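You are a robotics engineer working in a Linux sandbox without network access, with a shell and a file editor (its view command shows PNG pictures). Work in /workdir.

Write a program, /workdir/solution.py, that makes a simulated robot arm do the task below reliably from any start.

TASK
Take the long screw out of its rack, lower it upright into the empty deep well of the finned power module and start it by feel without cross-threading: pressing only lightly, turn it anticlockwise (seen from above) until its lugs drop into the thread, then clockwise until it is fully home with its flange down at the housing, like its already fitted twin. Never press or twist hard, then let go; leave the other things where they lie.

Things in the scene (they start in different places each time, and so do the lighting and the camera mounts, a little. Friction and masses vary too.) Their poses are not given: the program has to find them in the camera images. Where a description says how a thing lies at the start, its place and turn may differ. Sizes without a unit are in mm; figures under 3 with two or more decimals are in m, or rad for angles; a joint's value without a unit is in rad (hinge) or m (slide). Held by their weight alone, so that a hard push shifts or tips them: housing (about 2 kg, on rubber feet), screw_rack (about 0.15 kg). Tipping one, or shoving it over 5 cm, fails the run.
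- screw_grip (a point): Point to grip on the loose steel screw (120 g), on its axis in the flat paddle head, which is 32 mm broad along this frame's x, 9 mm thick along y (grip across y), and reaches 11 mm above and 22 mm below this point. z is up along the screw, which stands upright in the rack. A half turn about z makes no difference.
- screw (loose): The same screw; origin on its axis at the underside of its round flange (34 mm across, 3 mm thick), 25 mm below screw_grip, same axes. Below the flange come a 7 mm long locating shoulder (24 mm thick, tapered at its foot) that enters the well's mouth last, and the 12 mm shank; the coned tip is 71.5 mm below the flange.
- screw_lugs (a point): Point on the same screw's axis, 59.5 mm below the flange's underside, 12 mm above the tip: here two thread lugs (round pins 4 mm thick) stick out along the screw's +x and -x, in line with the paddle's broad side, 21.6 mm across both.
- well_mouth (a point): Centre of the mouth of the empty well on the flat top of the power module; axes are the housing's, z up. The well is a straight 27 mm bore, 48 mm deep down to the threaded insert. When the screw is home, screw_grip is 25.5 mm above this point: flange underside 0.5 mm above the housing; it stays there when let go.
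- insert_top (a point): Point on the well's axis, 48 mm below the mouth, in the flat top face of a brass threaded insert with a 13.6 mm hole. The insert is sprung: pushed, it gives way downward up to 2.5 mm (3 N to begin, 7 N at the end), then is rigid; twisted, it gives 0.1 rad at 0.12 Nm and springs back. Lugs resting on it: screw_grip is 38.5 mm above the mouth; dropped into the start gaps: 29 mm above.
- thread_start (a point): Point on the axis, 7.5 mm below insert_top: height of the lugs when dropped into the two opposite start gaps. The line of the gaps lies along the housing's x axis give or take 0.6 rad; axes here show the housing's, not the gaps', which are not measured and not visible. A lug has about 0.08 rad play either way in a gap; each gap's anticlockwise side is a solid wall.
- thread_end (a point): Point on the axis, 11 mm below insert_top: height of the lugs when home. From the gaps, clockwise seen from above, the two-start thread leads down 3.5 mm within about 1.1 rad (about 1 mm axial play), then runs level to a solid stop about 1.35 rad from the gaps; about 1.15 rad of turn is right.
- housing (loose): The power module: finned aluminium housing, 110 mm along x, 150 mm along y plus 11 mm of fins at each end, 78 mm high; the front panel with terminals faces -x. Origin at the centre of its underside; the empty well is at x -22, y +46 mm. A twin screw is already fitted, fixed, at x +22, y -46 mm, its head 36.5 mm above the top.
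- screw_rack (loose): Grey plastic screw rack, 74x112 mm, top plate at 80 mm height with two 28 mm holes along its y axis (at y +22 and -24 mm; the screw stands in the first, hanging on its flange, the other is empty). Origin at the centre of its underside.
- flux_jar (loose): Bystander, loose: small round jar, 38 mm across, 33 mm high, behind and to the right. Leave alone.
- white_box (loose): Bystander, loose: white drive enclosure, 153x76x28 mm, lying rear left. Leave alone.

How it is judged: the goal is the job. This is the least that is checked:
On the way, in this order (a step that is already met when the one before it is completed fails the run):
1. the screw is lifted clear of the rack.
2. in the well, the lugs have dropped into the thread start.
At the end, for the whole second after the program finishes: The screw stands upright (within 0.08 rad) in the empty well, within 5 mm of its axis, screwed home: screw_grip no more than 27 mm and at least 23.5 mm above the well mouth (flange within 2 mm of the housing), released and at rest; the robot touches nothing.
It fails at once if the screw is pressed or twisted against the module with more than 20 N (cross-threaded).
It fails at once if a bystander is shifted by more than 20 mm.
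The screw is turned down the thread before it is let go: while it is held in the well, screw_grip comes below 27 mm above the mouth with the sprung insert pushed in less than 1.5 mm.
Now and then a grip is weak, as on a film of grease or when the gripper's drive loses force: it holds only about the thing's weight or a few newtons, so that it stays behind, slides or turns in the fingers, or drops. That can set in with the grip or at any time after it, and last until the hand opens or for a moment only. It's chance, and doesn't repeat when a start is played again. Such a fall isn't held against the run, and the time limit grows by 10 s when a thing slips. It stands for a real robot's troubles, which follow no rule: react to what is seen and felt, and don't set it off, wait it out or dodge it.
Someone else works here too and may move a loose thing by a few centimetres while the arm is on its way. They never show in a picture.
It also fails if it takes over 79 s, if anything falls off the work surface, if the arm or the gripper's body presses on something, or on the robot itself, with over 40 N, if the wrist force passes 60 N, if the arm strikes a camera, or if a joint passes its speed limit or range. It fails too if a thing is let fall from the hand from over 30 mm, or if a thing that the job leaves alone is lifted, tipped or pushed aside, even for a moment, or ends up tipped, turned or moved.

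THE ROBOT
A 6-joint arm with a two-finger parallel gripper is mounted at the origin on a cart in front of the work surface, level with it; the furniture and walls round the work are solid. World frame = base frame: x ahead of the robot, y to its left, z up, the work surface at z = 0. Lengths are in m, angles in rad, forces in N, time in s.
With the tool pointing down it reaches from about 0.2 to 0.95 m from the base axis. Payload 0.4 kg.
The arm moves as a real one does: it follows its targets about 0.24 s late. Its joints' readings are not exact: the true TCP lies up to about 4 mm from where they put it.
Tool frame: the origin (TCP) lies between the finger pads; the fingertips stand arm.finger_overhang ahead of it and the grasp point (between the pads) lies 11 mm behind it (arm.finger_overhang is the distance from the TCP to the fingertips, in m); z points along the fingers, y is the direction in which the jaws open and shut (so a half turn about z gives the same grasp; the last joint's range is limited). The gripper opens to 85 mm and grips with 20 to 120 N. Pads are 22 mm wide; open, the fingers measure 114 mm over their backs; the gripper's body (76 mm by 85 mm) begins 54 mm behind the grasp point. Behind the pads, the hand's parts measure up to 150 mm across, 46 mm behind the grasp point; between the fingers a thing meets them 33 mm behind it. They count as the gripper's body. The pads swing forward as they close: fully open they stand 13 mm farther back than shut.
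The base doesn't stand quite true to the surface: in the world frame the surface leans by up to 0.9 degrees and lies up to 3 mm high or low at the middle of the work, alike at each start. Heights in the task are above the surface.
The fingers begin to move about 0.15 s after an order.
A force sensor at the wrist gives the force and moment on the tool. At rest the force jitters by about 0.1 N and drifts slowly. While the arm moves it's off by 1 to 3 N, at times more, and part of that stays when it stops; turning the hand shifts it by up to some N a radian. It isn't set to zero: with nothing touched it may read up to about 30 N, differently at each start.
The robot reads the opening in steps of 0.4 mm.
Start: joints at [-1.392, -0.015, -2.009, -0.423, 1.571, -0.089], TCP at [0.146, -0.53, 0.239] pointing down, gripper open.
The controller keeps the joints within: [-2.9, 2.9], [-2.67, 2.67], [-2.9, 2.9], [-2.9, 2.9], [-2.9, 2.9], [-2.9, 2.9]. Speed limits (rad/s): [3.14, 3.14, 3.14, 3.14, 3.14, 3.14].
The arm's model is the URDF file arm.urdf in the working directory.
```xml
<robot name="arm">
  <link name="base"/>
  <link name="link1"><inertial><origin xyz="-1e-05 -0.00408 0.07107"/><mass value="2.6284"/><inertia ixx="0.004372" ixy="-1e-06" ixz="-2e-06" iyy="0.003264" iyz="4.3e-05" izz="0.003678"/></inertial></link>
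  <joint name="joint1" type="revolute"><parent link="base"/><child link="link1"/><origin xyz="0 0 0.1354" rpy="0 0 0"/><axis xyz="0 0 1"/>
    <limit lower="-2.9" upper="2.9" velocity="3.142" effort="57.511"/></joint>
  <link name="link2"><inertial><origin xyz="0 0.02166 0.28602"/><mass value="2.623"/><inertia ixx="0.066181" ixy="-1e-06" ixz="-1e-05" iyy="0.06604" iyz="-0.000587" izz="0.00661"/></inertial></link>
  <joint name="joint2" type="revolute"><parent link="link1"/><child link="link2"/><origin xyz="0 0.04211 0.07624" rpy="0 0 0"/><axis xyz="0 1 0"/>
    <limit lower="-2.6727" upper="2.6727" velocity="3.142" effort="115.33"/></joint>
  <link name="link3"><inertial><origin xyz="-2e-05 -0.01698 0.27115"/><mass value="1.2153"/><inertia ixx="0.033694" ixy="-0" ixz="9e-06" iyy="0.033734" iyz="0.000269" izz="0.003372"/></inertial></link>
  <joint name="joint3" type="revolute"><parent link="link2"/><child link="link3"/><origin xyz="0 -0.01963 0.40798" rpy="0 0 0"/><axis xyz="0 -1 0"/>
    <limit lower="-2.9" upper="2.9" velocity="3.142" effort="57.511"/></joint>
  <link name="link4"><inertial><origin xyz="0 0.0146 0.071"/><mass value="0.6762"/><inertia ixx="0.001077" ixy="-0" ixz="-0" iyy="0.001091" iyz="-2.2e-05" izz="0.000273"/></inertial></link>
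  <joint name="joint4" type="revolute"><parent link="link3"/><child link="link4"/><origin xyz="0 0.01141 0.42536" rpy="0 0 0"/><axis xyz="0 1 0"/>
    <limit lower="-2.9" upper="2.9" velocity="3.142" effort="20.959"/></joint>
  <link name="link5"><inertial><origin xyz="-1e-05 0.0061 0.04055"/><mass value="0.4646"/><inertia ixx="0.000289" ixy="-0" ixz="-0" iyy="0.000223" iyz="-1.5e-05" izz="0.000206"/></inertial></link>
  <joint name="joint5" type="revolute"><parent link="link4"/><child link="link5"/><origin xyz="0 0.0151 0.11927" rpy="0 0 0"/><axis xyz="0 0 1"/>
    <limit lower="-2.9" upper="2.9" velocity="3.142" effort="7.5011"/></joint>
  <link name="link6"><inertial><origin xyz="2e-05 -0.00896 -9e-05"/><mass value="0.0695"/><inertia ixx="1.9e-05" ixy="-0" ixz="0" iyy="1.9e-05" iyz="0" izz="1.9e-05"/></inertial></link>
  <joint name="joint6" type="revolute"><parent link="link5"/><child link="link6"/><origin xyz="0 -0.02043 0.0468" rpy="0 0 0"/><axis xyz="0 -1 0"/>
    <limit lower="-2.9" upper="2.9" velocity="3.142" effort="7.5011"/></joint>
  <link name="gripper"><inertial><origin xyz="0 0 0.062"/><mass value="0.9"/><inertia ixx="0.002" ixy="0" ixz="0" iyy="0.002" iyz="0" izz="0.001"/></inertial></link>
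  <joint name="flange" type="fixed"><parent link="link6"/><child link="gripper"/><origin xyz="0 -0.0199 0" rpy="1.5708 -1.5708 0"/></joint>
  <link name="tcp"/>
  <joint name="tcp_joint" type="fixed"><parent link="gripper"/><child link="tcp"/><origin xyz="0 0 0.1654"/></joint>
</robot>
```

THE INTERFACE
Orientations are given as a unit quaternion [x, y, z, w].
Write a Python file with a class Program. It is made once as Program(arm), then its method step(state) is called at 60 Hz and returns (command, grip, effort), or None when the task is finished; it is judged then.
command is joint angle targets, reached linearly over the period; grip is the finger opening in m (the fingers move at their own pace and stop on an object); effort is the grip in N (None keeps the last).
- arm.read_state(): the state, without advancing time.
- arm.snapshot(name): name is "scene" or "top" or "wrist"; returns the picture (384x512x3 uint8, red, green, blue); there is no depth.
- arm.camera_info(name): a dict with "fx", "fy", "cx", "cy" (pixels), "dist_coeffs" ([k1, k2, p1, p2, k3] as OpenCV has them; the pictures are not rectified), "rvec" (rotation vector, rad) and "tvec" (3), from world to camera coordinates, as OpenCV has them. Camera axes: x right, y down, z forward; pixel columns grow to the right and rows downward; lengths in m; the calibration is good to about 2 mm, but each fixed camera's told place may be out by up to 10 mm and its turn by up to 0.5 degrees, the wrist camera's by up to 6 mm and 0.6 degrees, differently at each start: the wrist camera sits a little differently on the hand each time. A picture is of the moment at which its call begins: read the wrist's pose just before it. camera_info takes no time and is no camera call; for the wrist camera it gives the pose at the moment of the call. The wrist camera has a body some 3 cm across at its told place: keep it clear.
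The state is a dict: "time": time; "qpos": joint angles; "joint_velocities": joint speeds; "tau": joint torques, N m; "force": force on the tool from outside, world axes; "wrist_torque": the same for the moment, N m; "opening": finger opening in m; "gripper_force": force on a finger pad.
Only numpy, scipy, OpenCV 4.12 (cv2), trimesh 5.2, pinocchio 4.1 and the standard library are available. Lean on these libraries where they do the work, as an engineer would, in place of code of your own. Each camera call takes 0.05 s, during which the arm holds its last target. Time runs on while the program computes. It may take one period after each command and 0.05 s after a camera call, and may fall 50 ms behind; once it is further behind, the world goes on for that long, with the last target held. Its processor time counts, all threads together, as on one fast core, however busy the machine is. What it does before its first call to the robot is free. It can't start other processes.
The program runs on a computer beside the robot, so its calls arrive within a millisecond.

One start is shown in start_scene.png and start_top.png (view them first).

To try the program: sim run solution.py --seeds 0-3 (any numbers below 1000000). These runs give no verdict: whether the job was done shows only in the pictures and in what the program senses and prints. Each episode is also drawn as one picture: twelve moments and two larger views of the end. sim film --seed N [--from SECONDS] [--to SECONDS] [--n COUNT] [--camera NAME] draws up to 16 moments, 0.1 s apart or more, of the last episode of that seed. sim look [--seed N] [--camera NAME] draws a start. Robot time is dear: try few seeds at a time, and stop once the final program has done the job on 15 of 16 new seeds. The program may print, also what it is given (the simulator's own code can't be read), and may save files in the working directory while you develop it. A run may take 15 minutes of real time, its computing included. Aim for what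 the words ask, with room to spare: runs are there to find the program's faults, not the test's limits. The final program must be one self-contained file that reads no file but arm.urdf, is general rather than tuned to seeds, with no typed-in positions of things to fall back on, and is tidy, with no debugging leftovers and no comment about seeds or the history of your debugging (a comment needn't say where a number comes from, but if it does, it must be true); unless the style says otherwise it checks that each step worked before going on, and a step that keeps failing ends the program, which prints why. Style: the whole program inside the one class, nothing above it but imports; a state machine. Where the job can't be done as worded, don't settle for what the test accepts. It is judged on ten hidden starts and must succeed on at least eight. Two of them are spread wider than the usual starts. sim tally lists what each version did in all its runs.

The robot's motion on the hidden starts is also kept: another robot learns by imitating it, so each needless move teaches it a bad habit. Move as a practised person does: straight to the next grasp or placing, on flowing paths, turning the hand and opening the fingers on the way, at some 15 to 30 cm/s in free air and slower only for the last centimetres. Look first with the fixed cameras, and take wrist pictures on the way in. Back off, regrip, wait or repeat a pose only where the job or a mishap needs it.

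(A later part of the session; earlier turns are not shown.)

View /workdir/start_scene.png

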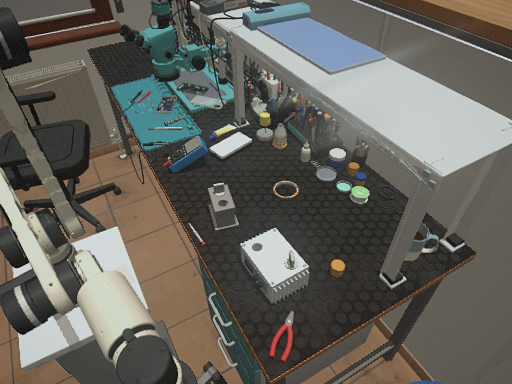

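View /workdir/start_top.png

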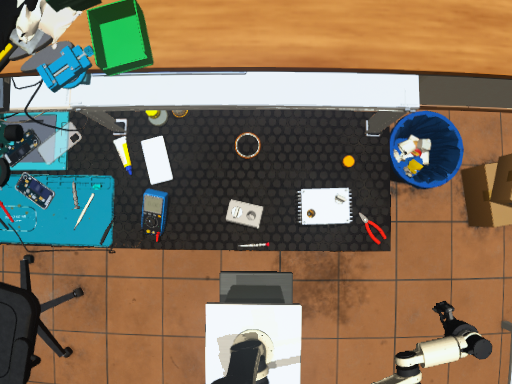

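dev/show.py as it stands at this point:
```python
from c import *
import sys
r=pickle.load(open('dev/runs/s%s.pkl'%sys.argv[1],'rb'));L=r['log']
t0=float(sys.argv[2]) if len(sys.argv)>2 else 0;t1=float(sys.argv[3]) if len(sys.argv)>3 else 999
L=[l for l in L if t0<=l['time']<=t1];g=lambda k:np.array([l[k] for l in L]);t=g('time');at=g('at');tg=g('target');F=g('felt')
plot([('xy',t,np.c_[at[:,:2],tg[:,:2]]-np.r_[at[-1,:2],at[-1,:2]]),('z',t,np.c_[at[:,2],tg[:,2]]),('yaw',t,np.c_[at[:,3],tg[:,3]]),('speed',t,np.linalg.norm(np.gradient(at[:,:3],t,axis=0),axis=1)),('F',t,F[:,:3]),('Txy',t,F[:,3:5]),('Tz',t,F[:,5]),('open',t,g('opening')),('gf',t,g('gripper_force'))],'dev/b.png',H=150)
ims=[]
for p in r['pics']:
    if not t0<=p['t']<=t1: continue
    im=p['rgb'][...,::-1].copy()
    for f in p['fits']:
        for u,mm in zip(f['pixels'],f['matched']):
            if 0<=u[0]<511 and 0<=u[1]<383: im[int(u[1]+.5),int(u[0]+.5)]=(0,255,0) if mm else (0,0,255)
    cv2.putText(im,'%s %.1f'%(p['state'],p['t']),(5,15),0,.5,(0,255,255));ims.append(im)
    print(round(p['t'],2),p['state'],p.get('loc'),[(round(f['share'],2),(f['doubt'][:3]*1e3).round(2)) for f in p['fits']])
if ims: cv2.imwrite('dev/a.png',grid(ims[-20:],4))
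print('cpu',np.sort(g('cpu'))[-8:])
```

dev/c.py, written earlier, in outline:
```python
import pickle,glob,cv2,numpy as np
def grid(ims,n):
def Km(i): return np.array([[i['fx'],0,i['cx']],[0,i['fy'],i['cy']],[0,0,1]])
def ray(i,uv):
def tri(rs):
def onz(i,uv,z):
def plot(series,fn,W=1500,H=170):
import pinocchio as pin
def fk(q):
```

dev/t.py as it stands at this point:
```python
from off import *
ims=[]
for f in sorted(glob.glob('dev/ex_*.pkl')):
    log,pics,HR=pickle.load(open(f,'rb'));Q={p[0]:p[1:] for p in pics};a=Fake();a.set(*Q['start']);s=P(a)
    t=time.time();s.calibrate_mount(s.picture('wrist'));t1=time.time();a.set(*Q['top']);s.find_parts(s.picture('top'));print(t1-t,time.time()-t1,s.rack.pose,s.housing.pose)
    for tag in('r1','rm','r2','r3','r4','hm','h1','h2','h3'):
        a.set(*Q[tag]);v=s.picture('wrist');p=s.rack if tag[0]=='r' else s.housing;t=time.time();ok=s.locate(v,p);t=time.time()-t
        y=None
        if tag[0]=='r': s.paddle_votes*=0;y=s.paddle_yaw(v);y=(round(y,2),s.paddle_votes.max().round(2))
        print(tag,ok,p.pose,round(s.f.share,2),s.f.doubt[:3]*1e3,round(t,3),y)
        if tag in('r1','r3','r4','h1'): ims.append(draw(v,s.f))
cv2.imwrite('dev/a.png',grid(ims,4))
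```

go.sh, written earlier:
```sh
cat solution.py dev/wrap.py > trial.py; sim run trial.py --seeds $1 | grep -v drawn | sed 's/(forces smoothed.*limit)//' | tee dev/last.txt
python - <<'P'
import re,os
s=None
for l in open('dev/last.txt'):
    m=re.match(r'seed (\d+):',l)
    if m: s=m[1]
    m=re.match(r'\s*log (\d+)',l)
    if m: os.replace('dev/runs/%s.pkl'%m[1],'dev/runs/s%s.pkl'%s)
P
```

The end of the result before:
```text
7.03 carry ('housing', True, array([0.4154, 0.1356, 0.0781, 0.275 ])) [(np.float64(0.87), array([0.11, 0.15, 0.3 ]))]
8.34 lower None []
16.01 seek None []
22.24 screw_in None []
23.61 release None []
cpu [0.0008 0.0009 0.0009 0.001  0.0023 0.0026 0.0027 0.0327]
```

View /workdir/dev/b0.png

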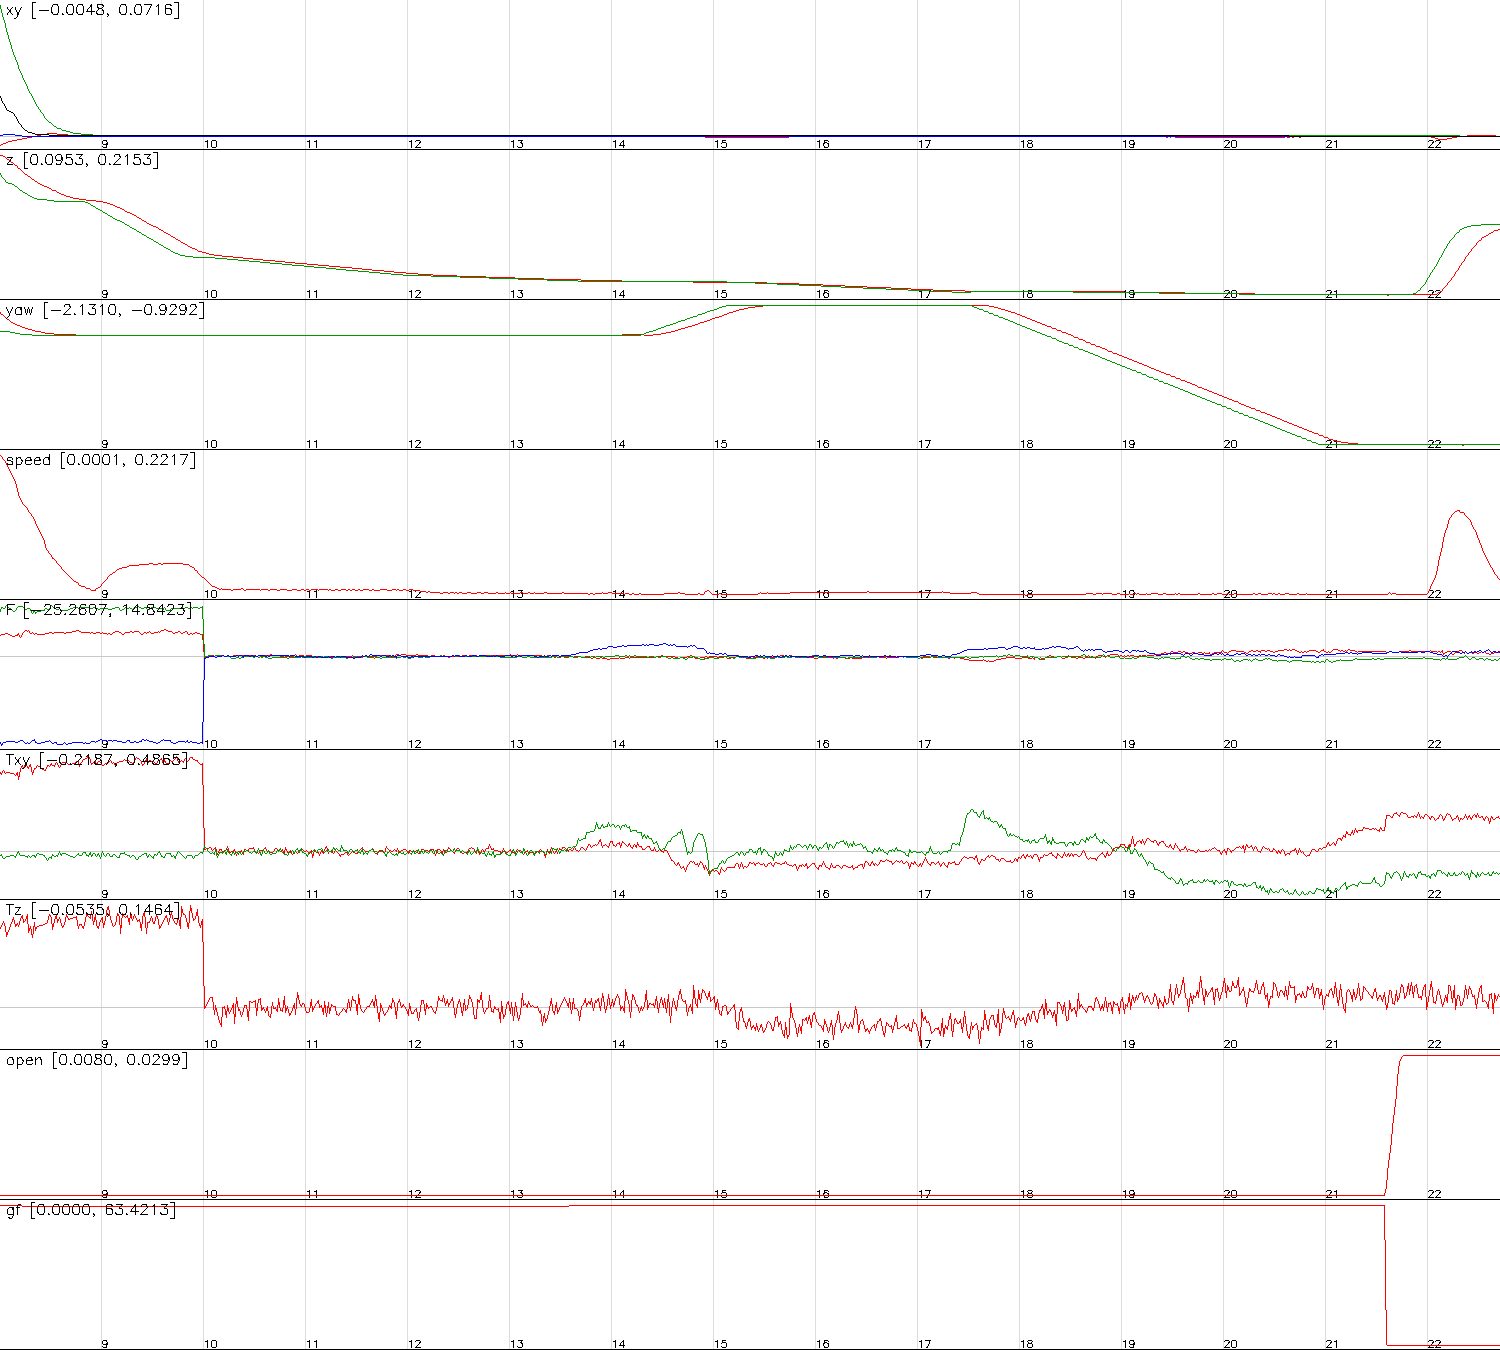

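```bash
cd /workdir; bash go.sh 2-7; python dev/show.py 1 8.5 >/dev/null
```

View /workdir/dev/b.png

```text
seed 2: ran (26.98 s, 0.1 s of it while the program computed)
  peaks : {'wrist_N': 2.65, 'joint_speed': 0.29}; upsets: ['housing was moved 19 mm at 8.4 s']
  printed:
    touch -0.0012908180536413405
    gap -0.0035290915355155883
    depth -0.009150617017429613
    home -0.012448214506196487
    survey@0.0 approach@0.1 grasp@5.2 lift@5.9 carry@6.6 lower@9.4 seek@14.8 drop@18.1 screw_in@20.4 release@24.3
    log 54937
seed 3: ran (24.32 s, 0.11 s of it while the program computed)
  peaks : {'wrist_N': 2.94, 'joint_speed': 0.55}; upsets: ['housing was moved 25 mm at 2.7 s']
  printed:
    touch -0.00011742996008373696
    gap -0.10781343361090376
    depth -0.009129362438101196
    home -0.012383548954361695
    survey@0.0 approach@0.1 grasp@3.9 lift@4.6 carry@5.3 lower@7.5 seek@12.5 drop@15.4 screw_in@17.8 release@21.6
    log 52693
seed 4: ran (26.5 s, 0.1 s of it while the program computed)
  peaks : {'wrist_N': 3.13, 'joint_speed': 0.3}
  printed:
    touch -0.001053981642762672
    gap 0.13687170625900102
    depth -0.00921344253525444
    home -0.01236043064839873
    survey@0.0 approach@0.1 grasp@5.0 lift@5.7 carry@6.3 lower@8.6 seek@13.9 drop@17.6 screw_in@19.9 release@23.8
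    log 55751
seed 5: ran (26.16 s, 0.11 s of it while the program computed)
  peaks : {'wrist_N': 1.93, 'joint_speed': 0.5}
  printed:
    touch 0.0005936047553470464
    gap 0.4261681167049427
    depth -0.009594114156006528
    home -0.013137848709880634
    survey@0.0 approach@0.1 grasp@4.1 lift@4.8 carry@5.4 lower@7.8 seek@12.6 drop@17.2 screw_in@19.6 release@23.4
    log 54256
seed 6: ran (26.06 s, 0.11 s of it while the program computed)
  peaks : {'wrist_N': 2.85, 'joint_speed': 0.44}
  printed:
    touch -0.0008151008520254494
    gap 0.3770026693661398
    depth -0.00907921120050581
    home -0.012468475641912169
    survey@0.0 approach@0.1 grasp@4.5 lift@5.2 carry@5.9 lower@7.4 seek@12.7 drop@17.1 screw_in@19.5 release@23.4
    log 49700
seed 7: ran (15.36 s, 0.11 s of it while the program computed)
  peaks : {'wrist_N': 1.75, 'joint_speed': 0.57}
  printed:
    no touch
    survey@0.0 approach@0.1 grasp@3.6 lift@4.3 carry@5.0 lower@7.6
    log 50317
6 run
```

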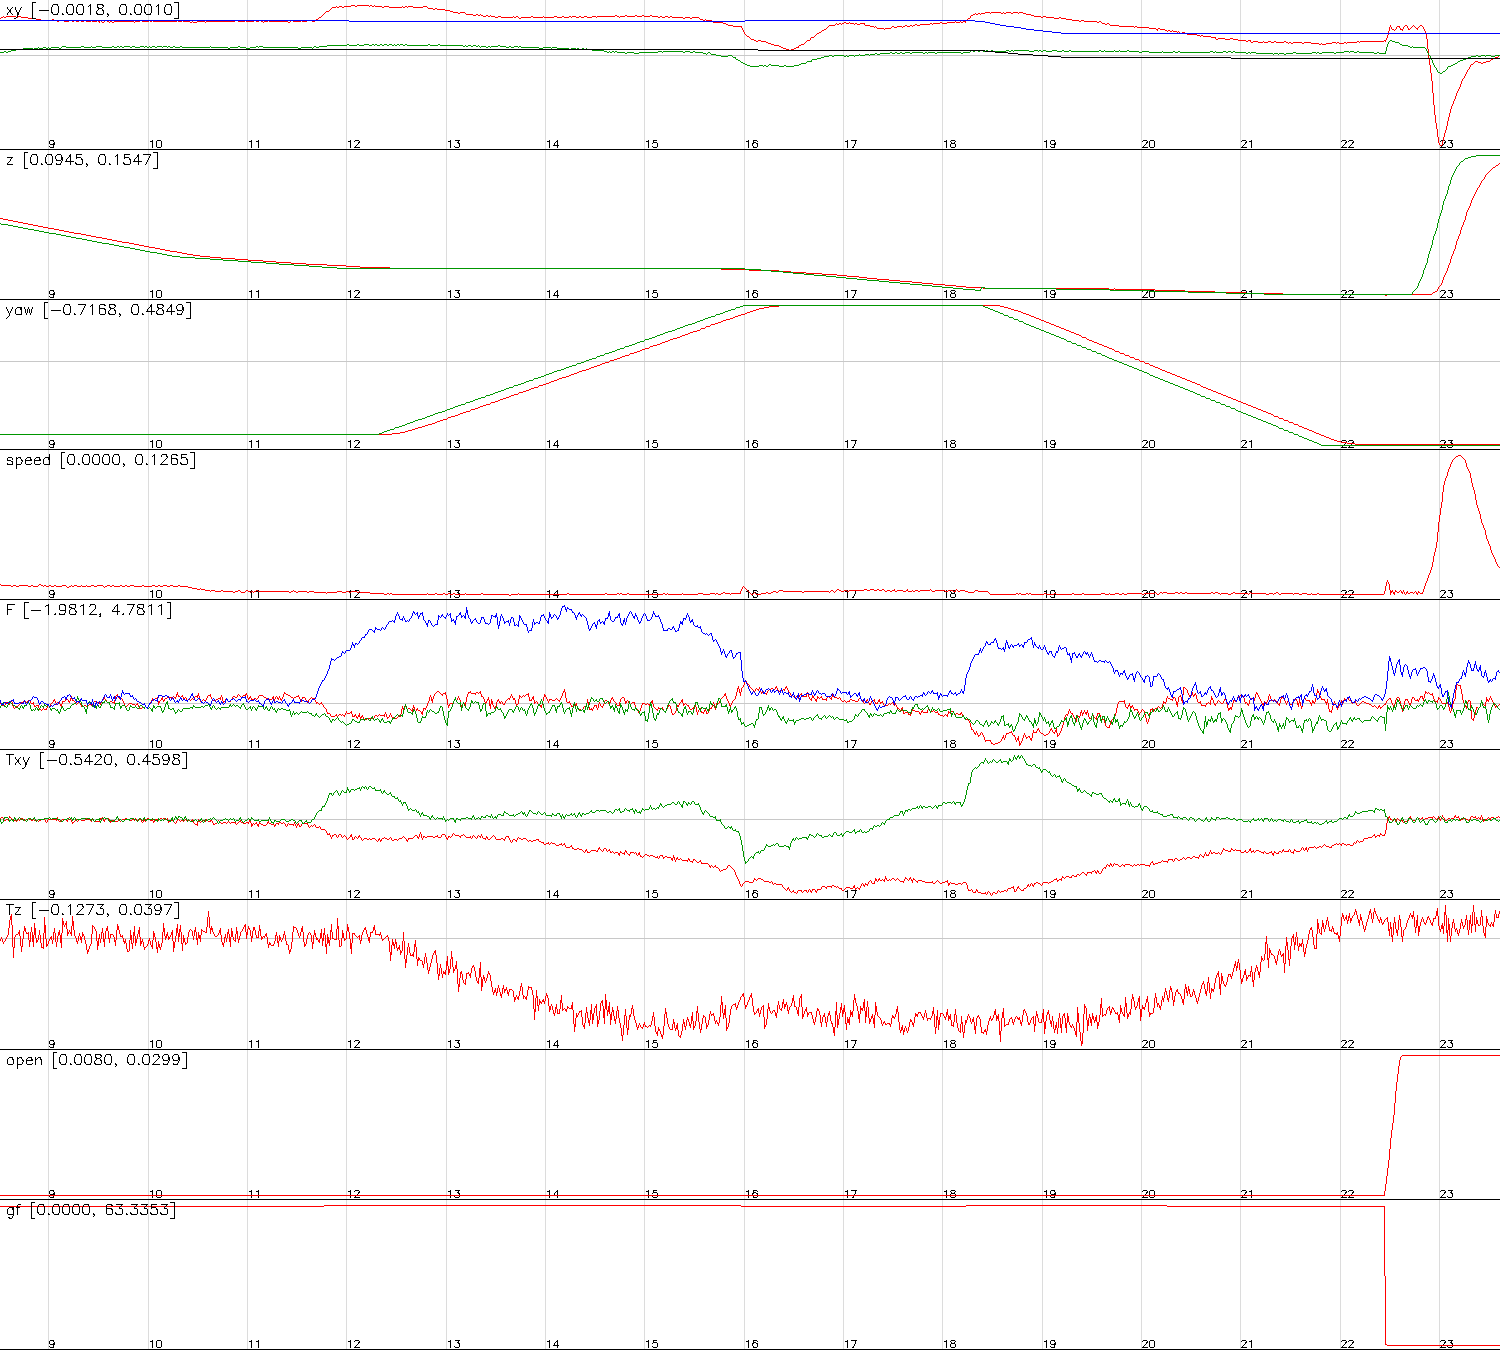

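```bash
cd /workdir; python dev/show.py 7 2.5; ls pics
```

View /workdir/dev/a.png

View /workdir/dev/b.png

```text
2.54 approach ('rack', True, array([ 0.433 , -0.1601,  0.0816,  0.4122])) [(np.float64(0.9), array([0.15, 0.12, 0.36]))]
2.86 approach ('rack', True, array([ 0.4331, -0.1601,  0.0813,  0.4117])) [(np.float64(0.83), array([0.13, 0.11, 0.27]))]
4.31 grasp None []
5.94 carry ('housing', True, array([ 0.5475,  0.1258,  0.0796, -0.1581])) [(np.float64(1.0), array([0.17, 0.26, 0.4 ]))]
6.26 carry ('housing', True, array([ 0.548 ,  0.1262,  0.0794, -0.1583])) [(np.float64(0.98), array([0.12, 0.16, 0.3 ]))]
6.58 carry ('housing', True, array([ 0.5483,  0.1264,  0.0793, -0.1589])) [(np.float64(0.99), array([0.12, 0.13, 0.3 ]))]
6.89 carry ('housing', True, array([ 0.5484,  0.1264,  0.0788, -0.1589])) [(np.float64(0.97), array([0.11, 0.15, 0.29]))]
7.21 carry ('housing', True, array([ 0.5484,  0.1264,  0.0787, -0.1588])) [(np.float64(0.98), array([0.11, 0.15, 0.28]))]
7.53 carry ('housing', True, array([ 0.5484,  0.1264,  0.0788, -0.1591])) [(np.float64(0.97), array([0.11, 0.15, 0.27]))]
8.81 lower None []
cpu [0.0293 0.0313 0.0314 0.0317 0.0326 0.0341 0.0604 0.0632]
film_20_0.png
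film_20_1.png
film_20_2.png
film_20_3.png
film_22_0.png
film_22_1.png
film_24_0.png
film_24_1.png
film_30_2.png
film_30_3.png
film_30_4.png
film_30_5.png
film_30_6.png
film_30_7.png
```

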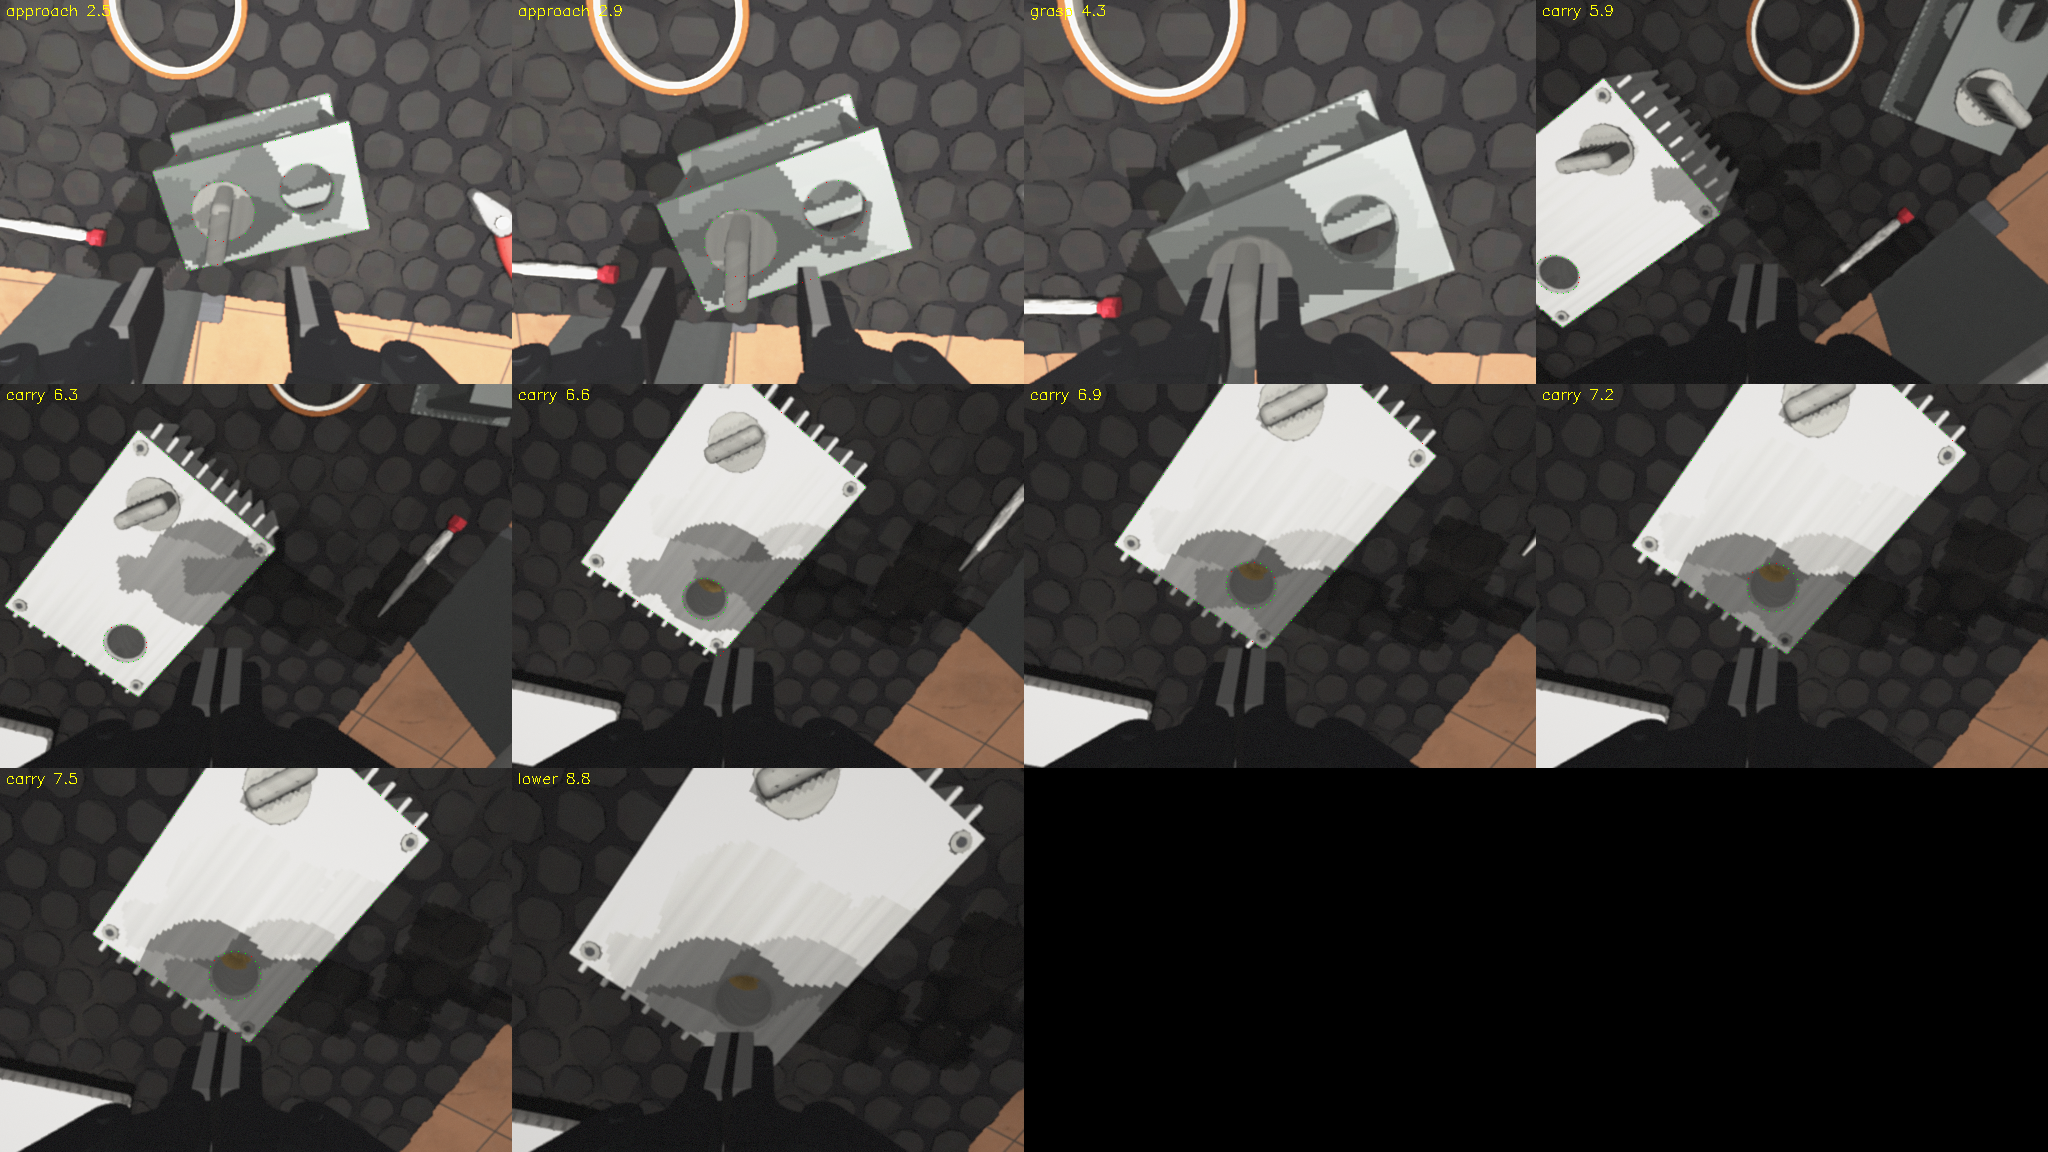

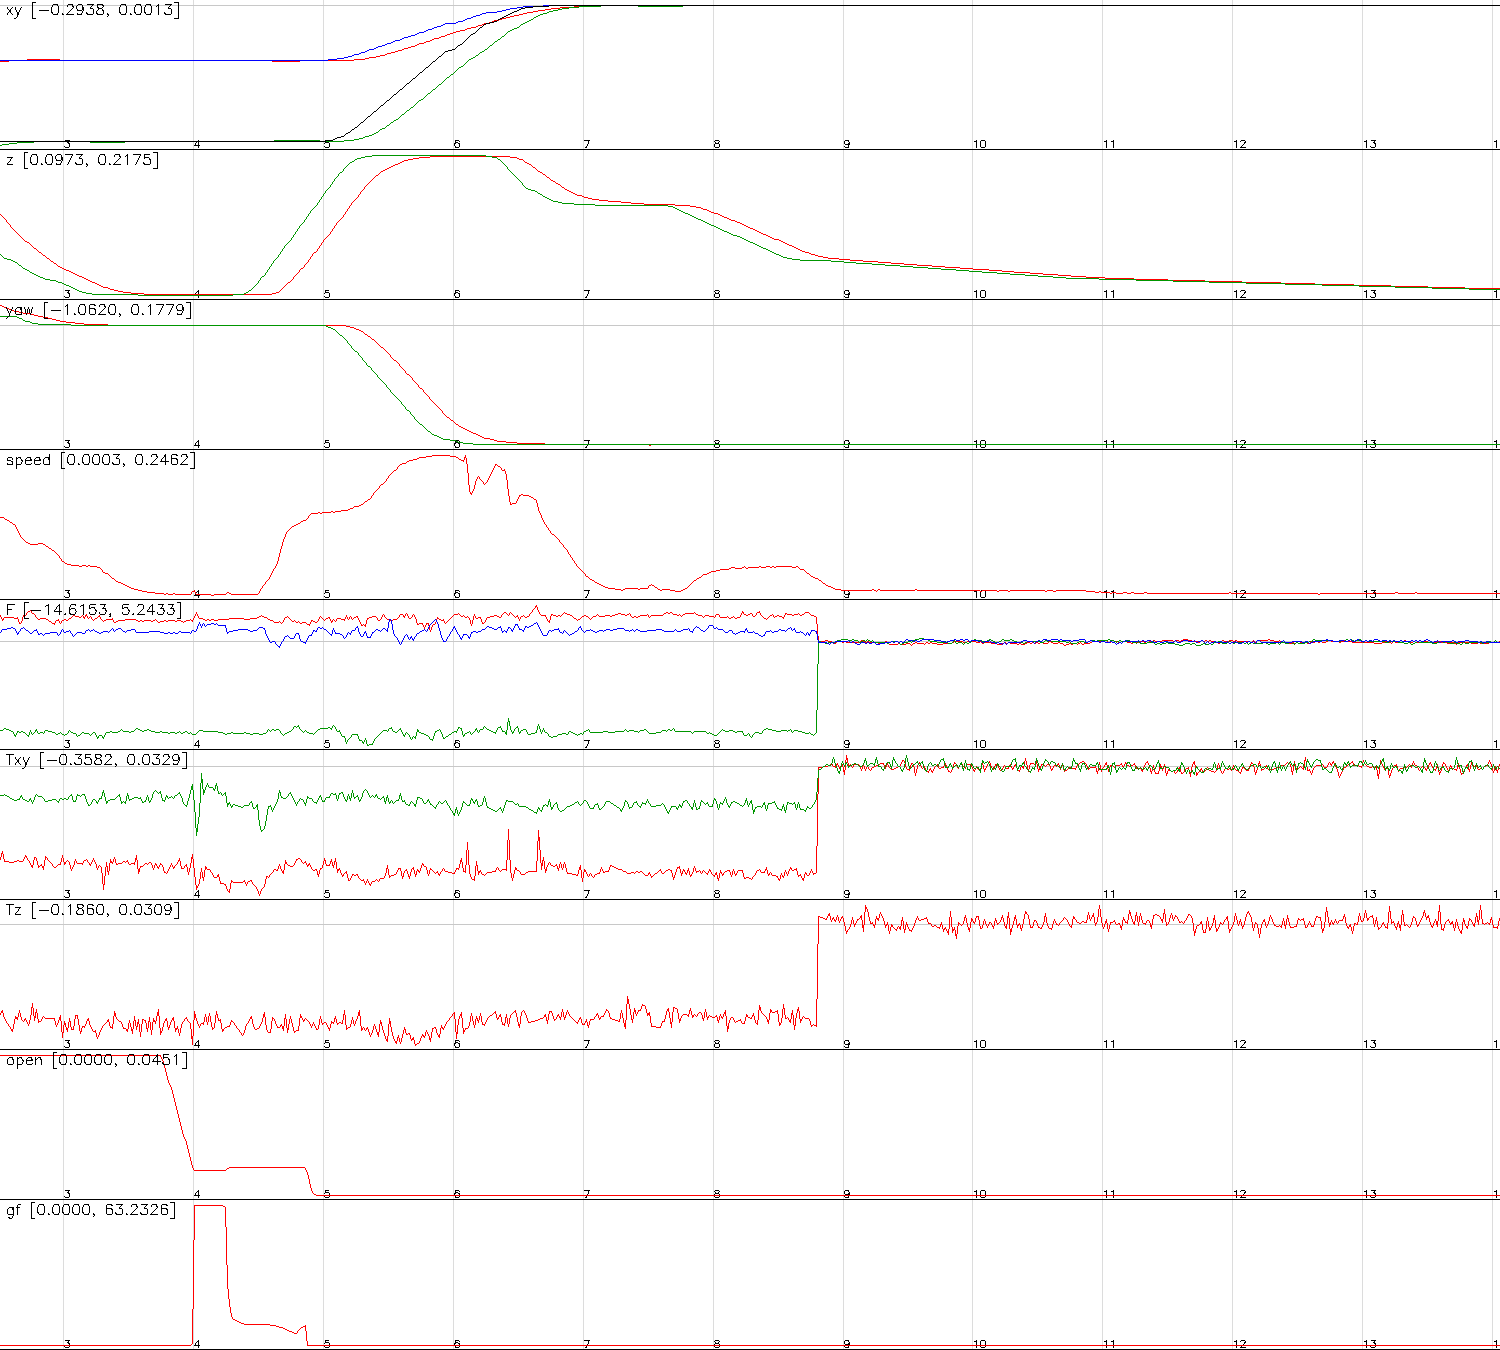

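```bash
cd /workdir; cat > dev/t.py <<'E'
from c import *
ims=[];S=[]
for k in range(7):
    r=pickle.load(open('dev/runs/s%d.pkl'%k,'rb'))
    ps=[p for p in r['pics'] if p['state']=='carry']
    if k<5:
      for p in (ps[0],ps[-1]): ims.append(cv2.resize(p['rgb'][180:384,180:300,::-1],None,fx=3.2,fy=3.2,interpolation=cv2.INTER_CUBIC))
    L=[l for l in r['log'] if l['state'] in('seek','drop','screw_in','release')]
    S.append(('F%d'%k,[l['time'] for l in L],[l['felt'][:3] for l in L]))
    if k>3: S.append(('tz,tau6 %d'%k,[l['time'] for l in L],[(l['felt'][5],l['tau'][5]) for l in L]))
cv2.imwrite('dev/a.png',grid(ims,5));plot(S,'dev/b.png',H=140)
E
python dev/t.py
```

View /workdir/dev/a.png

View /workdir/dev/b.png

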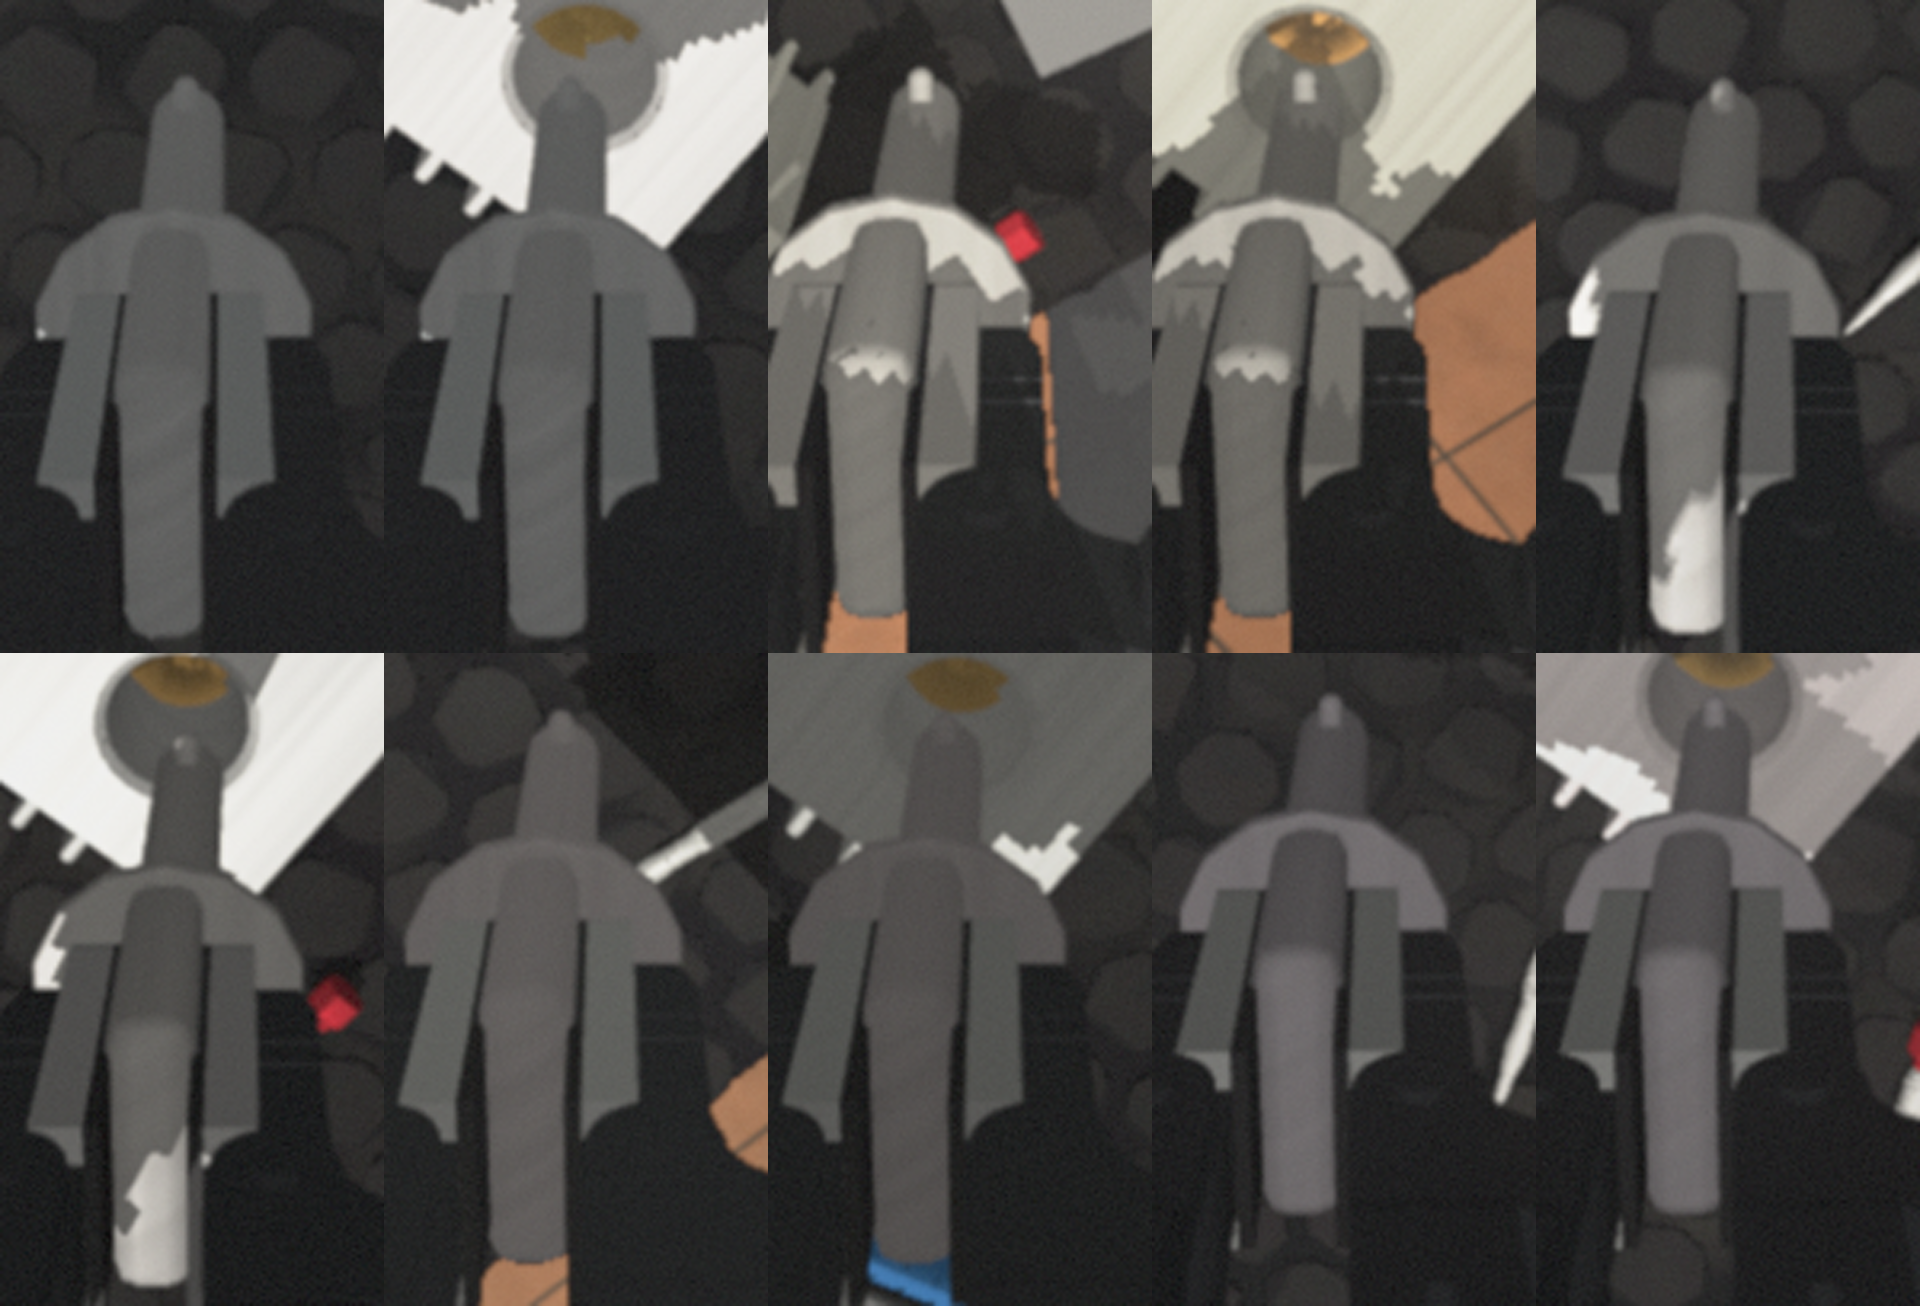

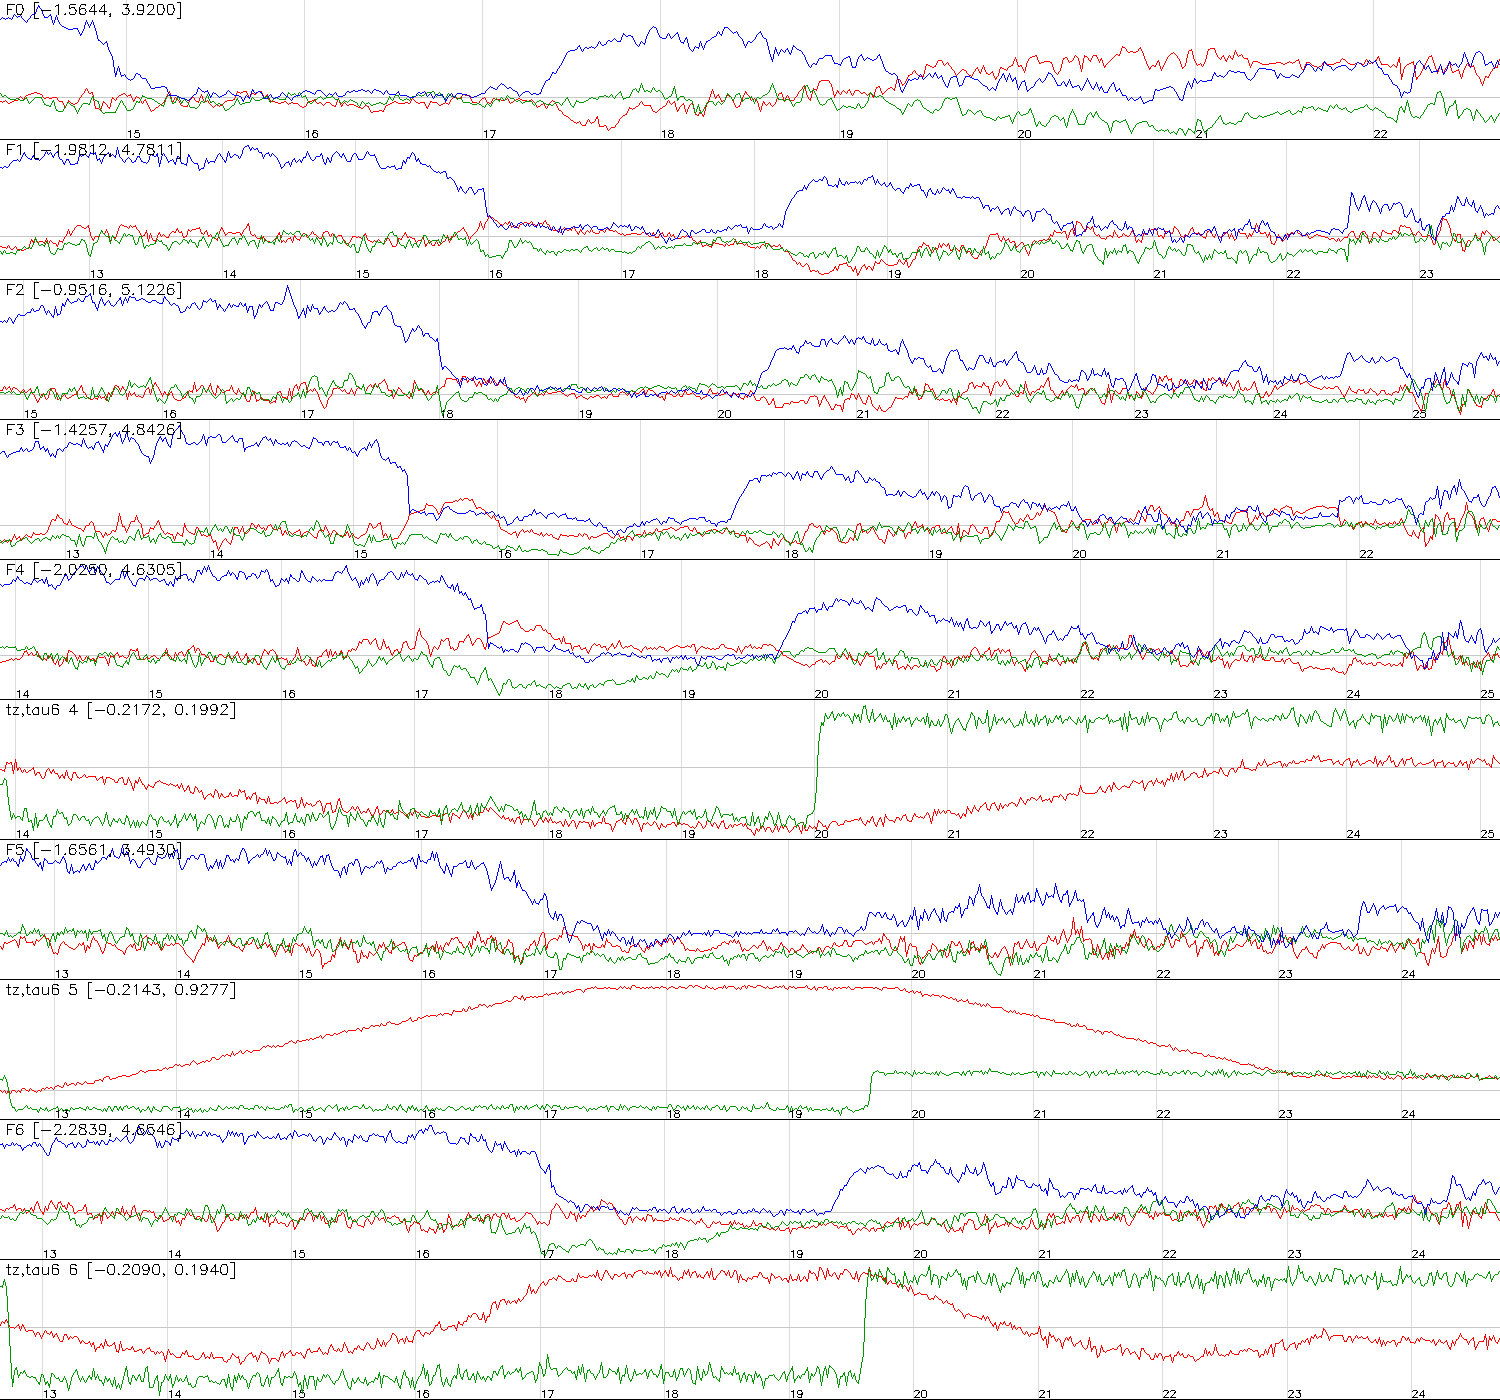

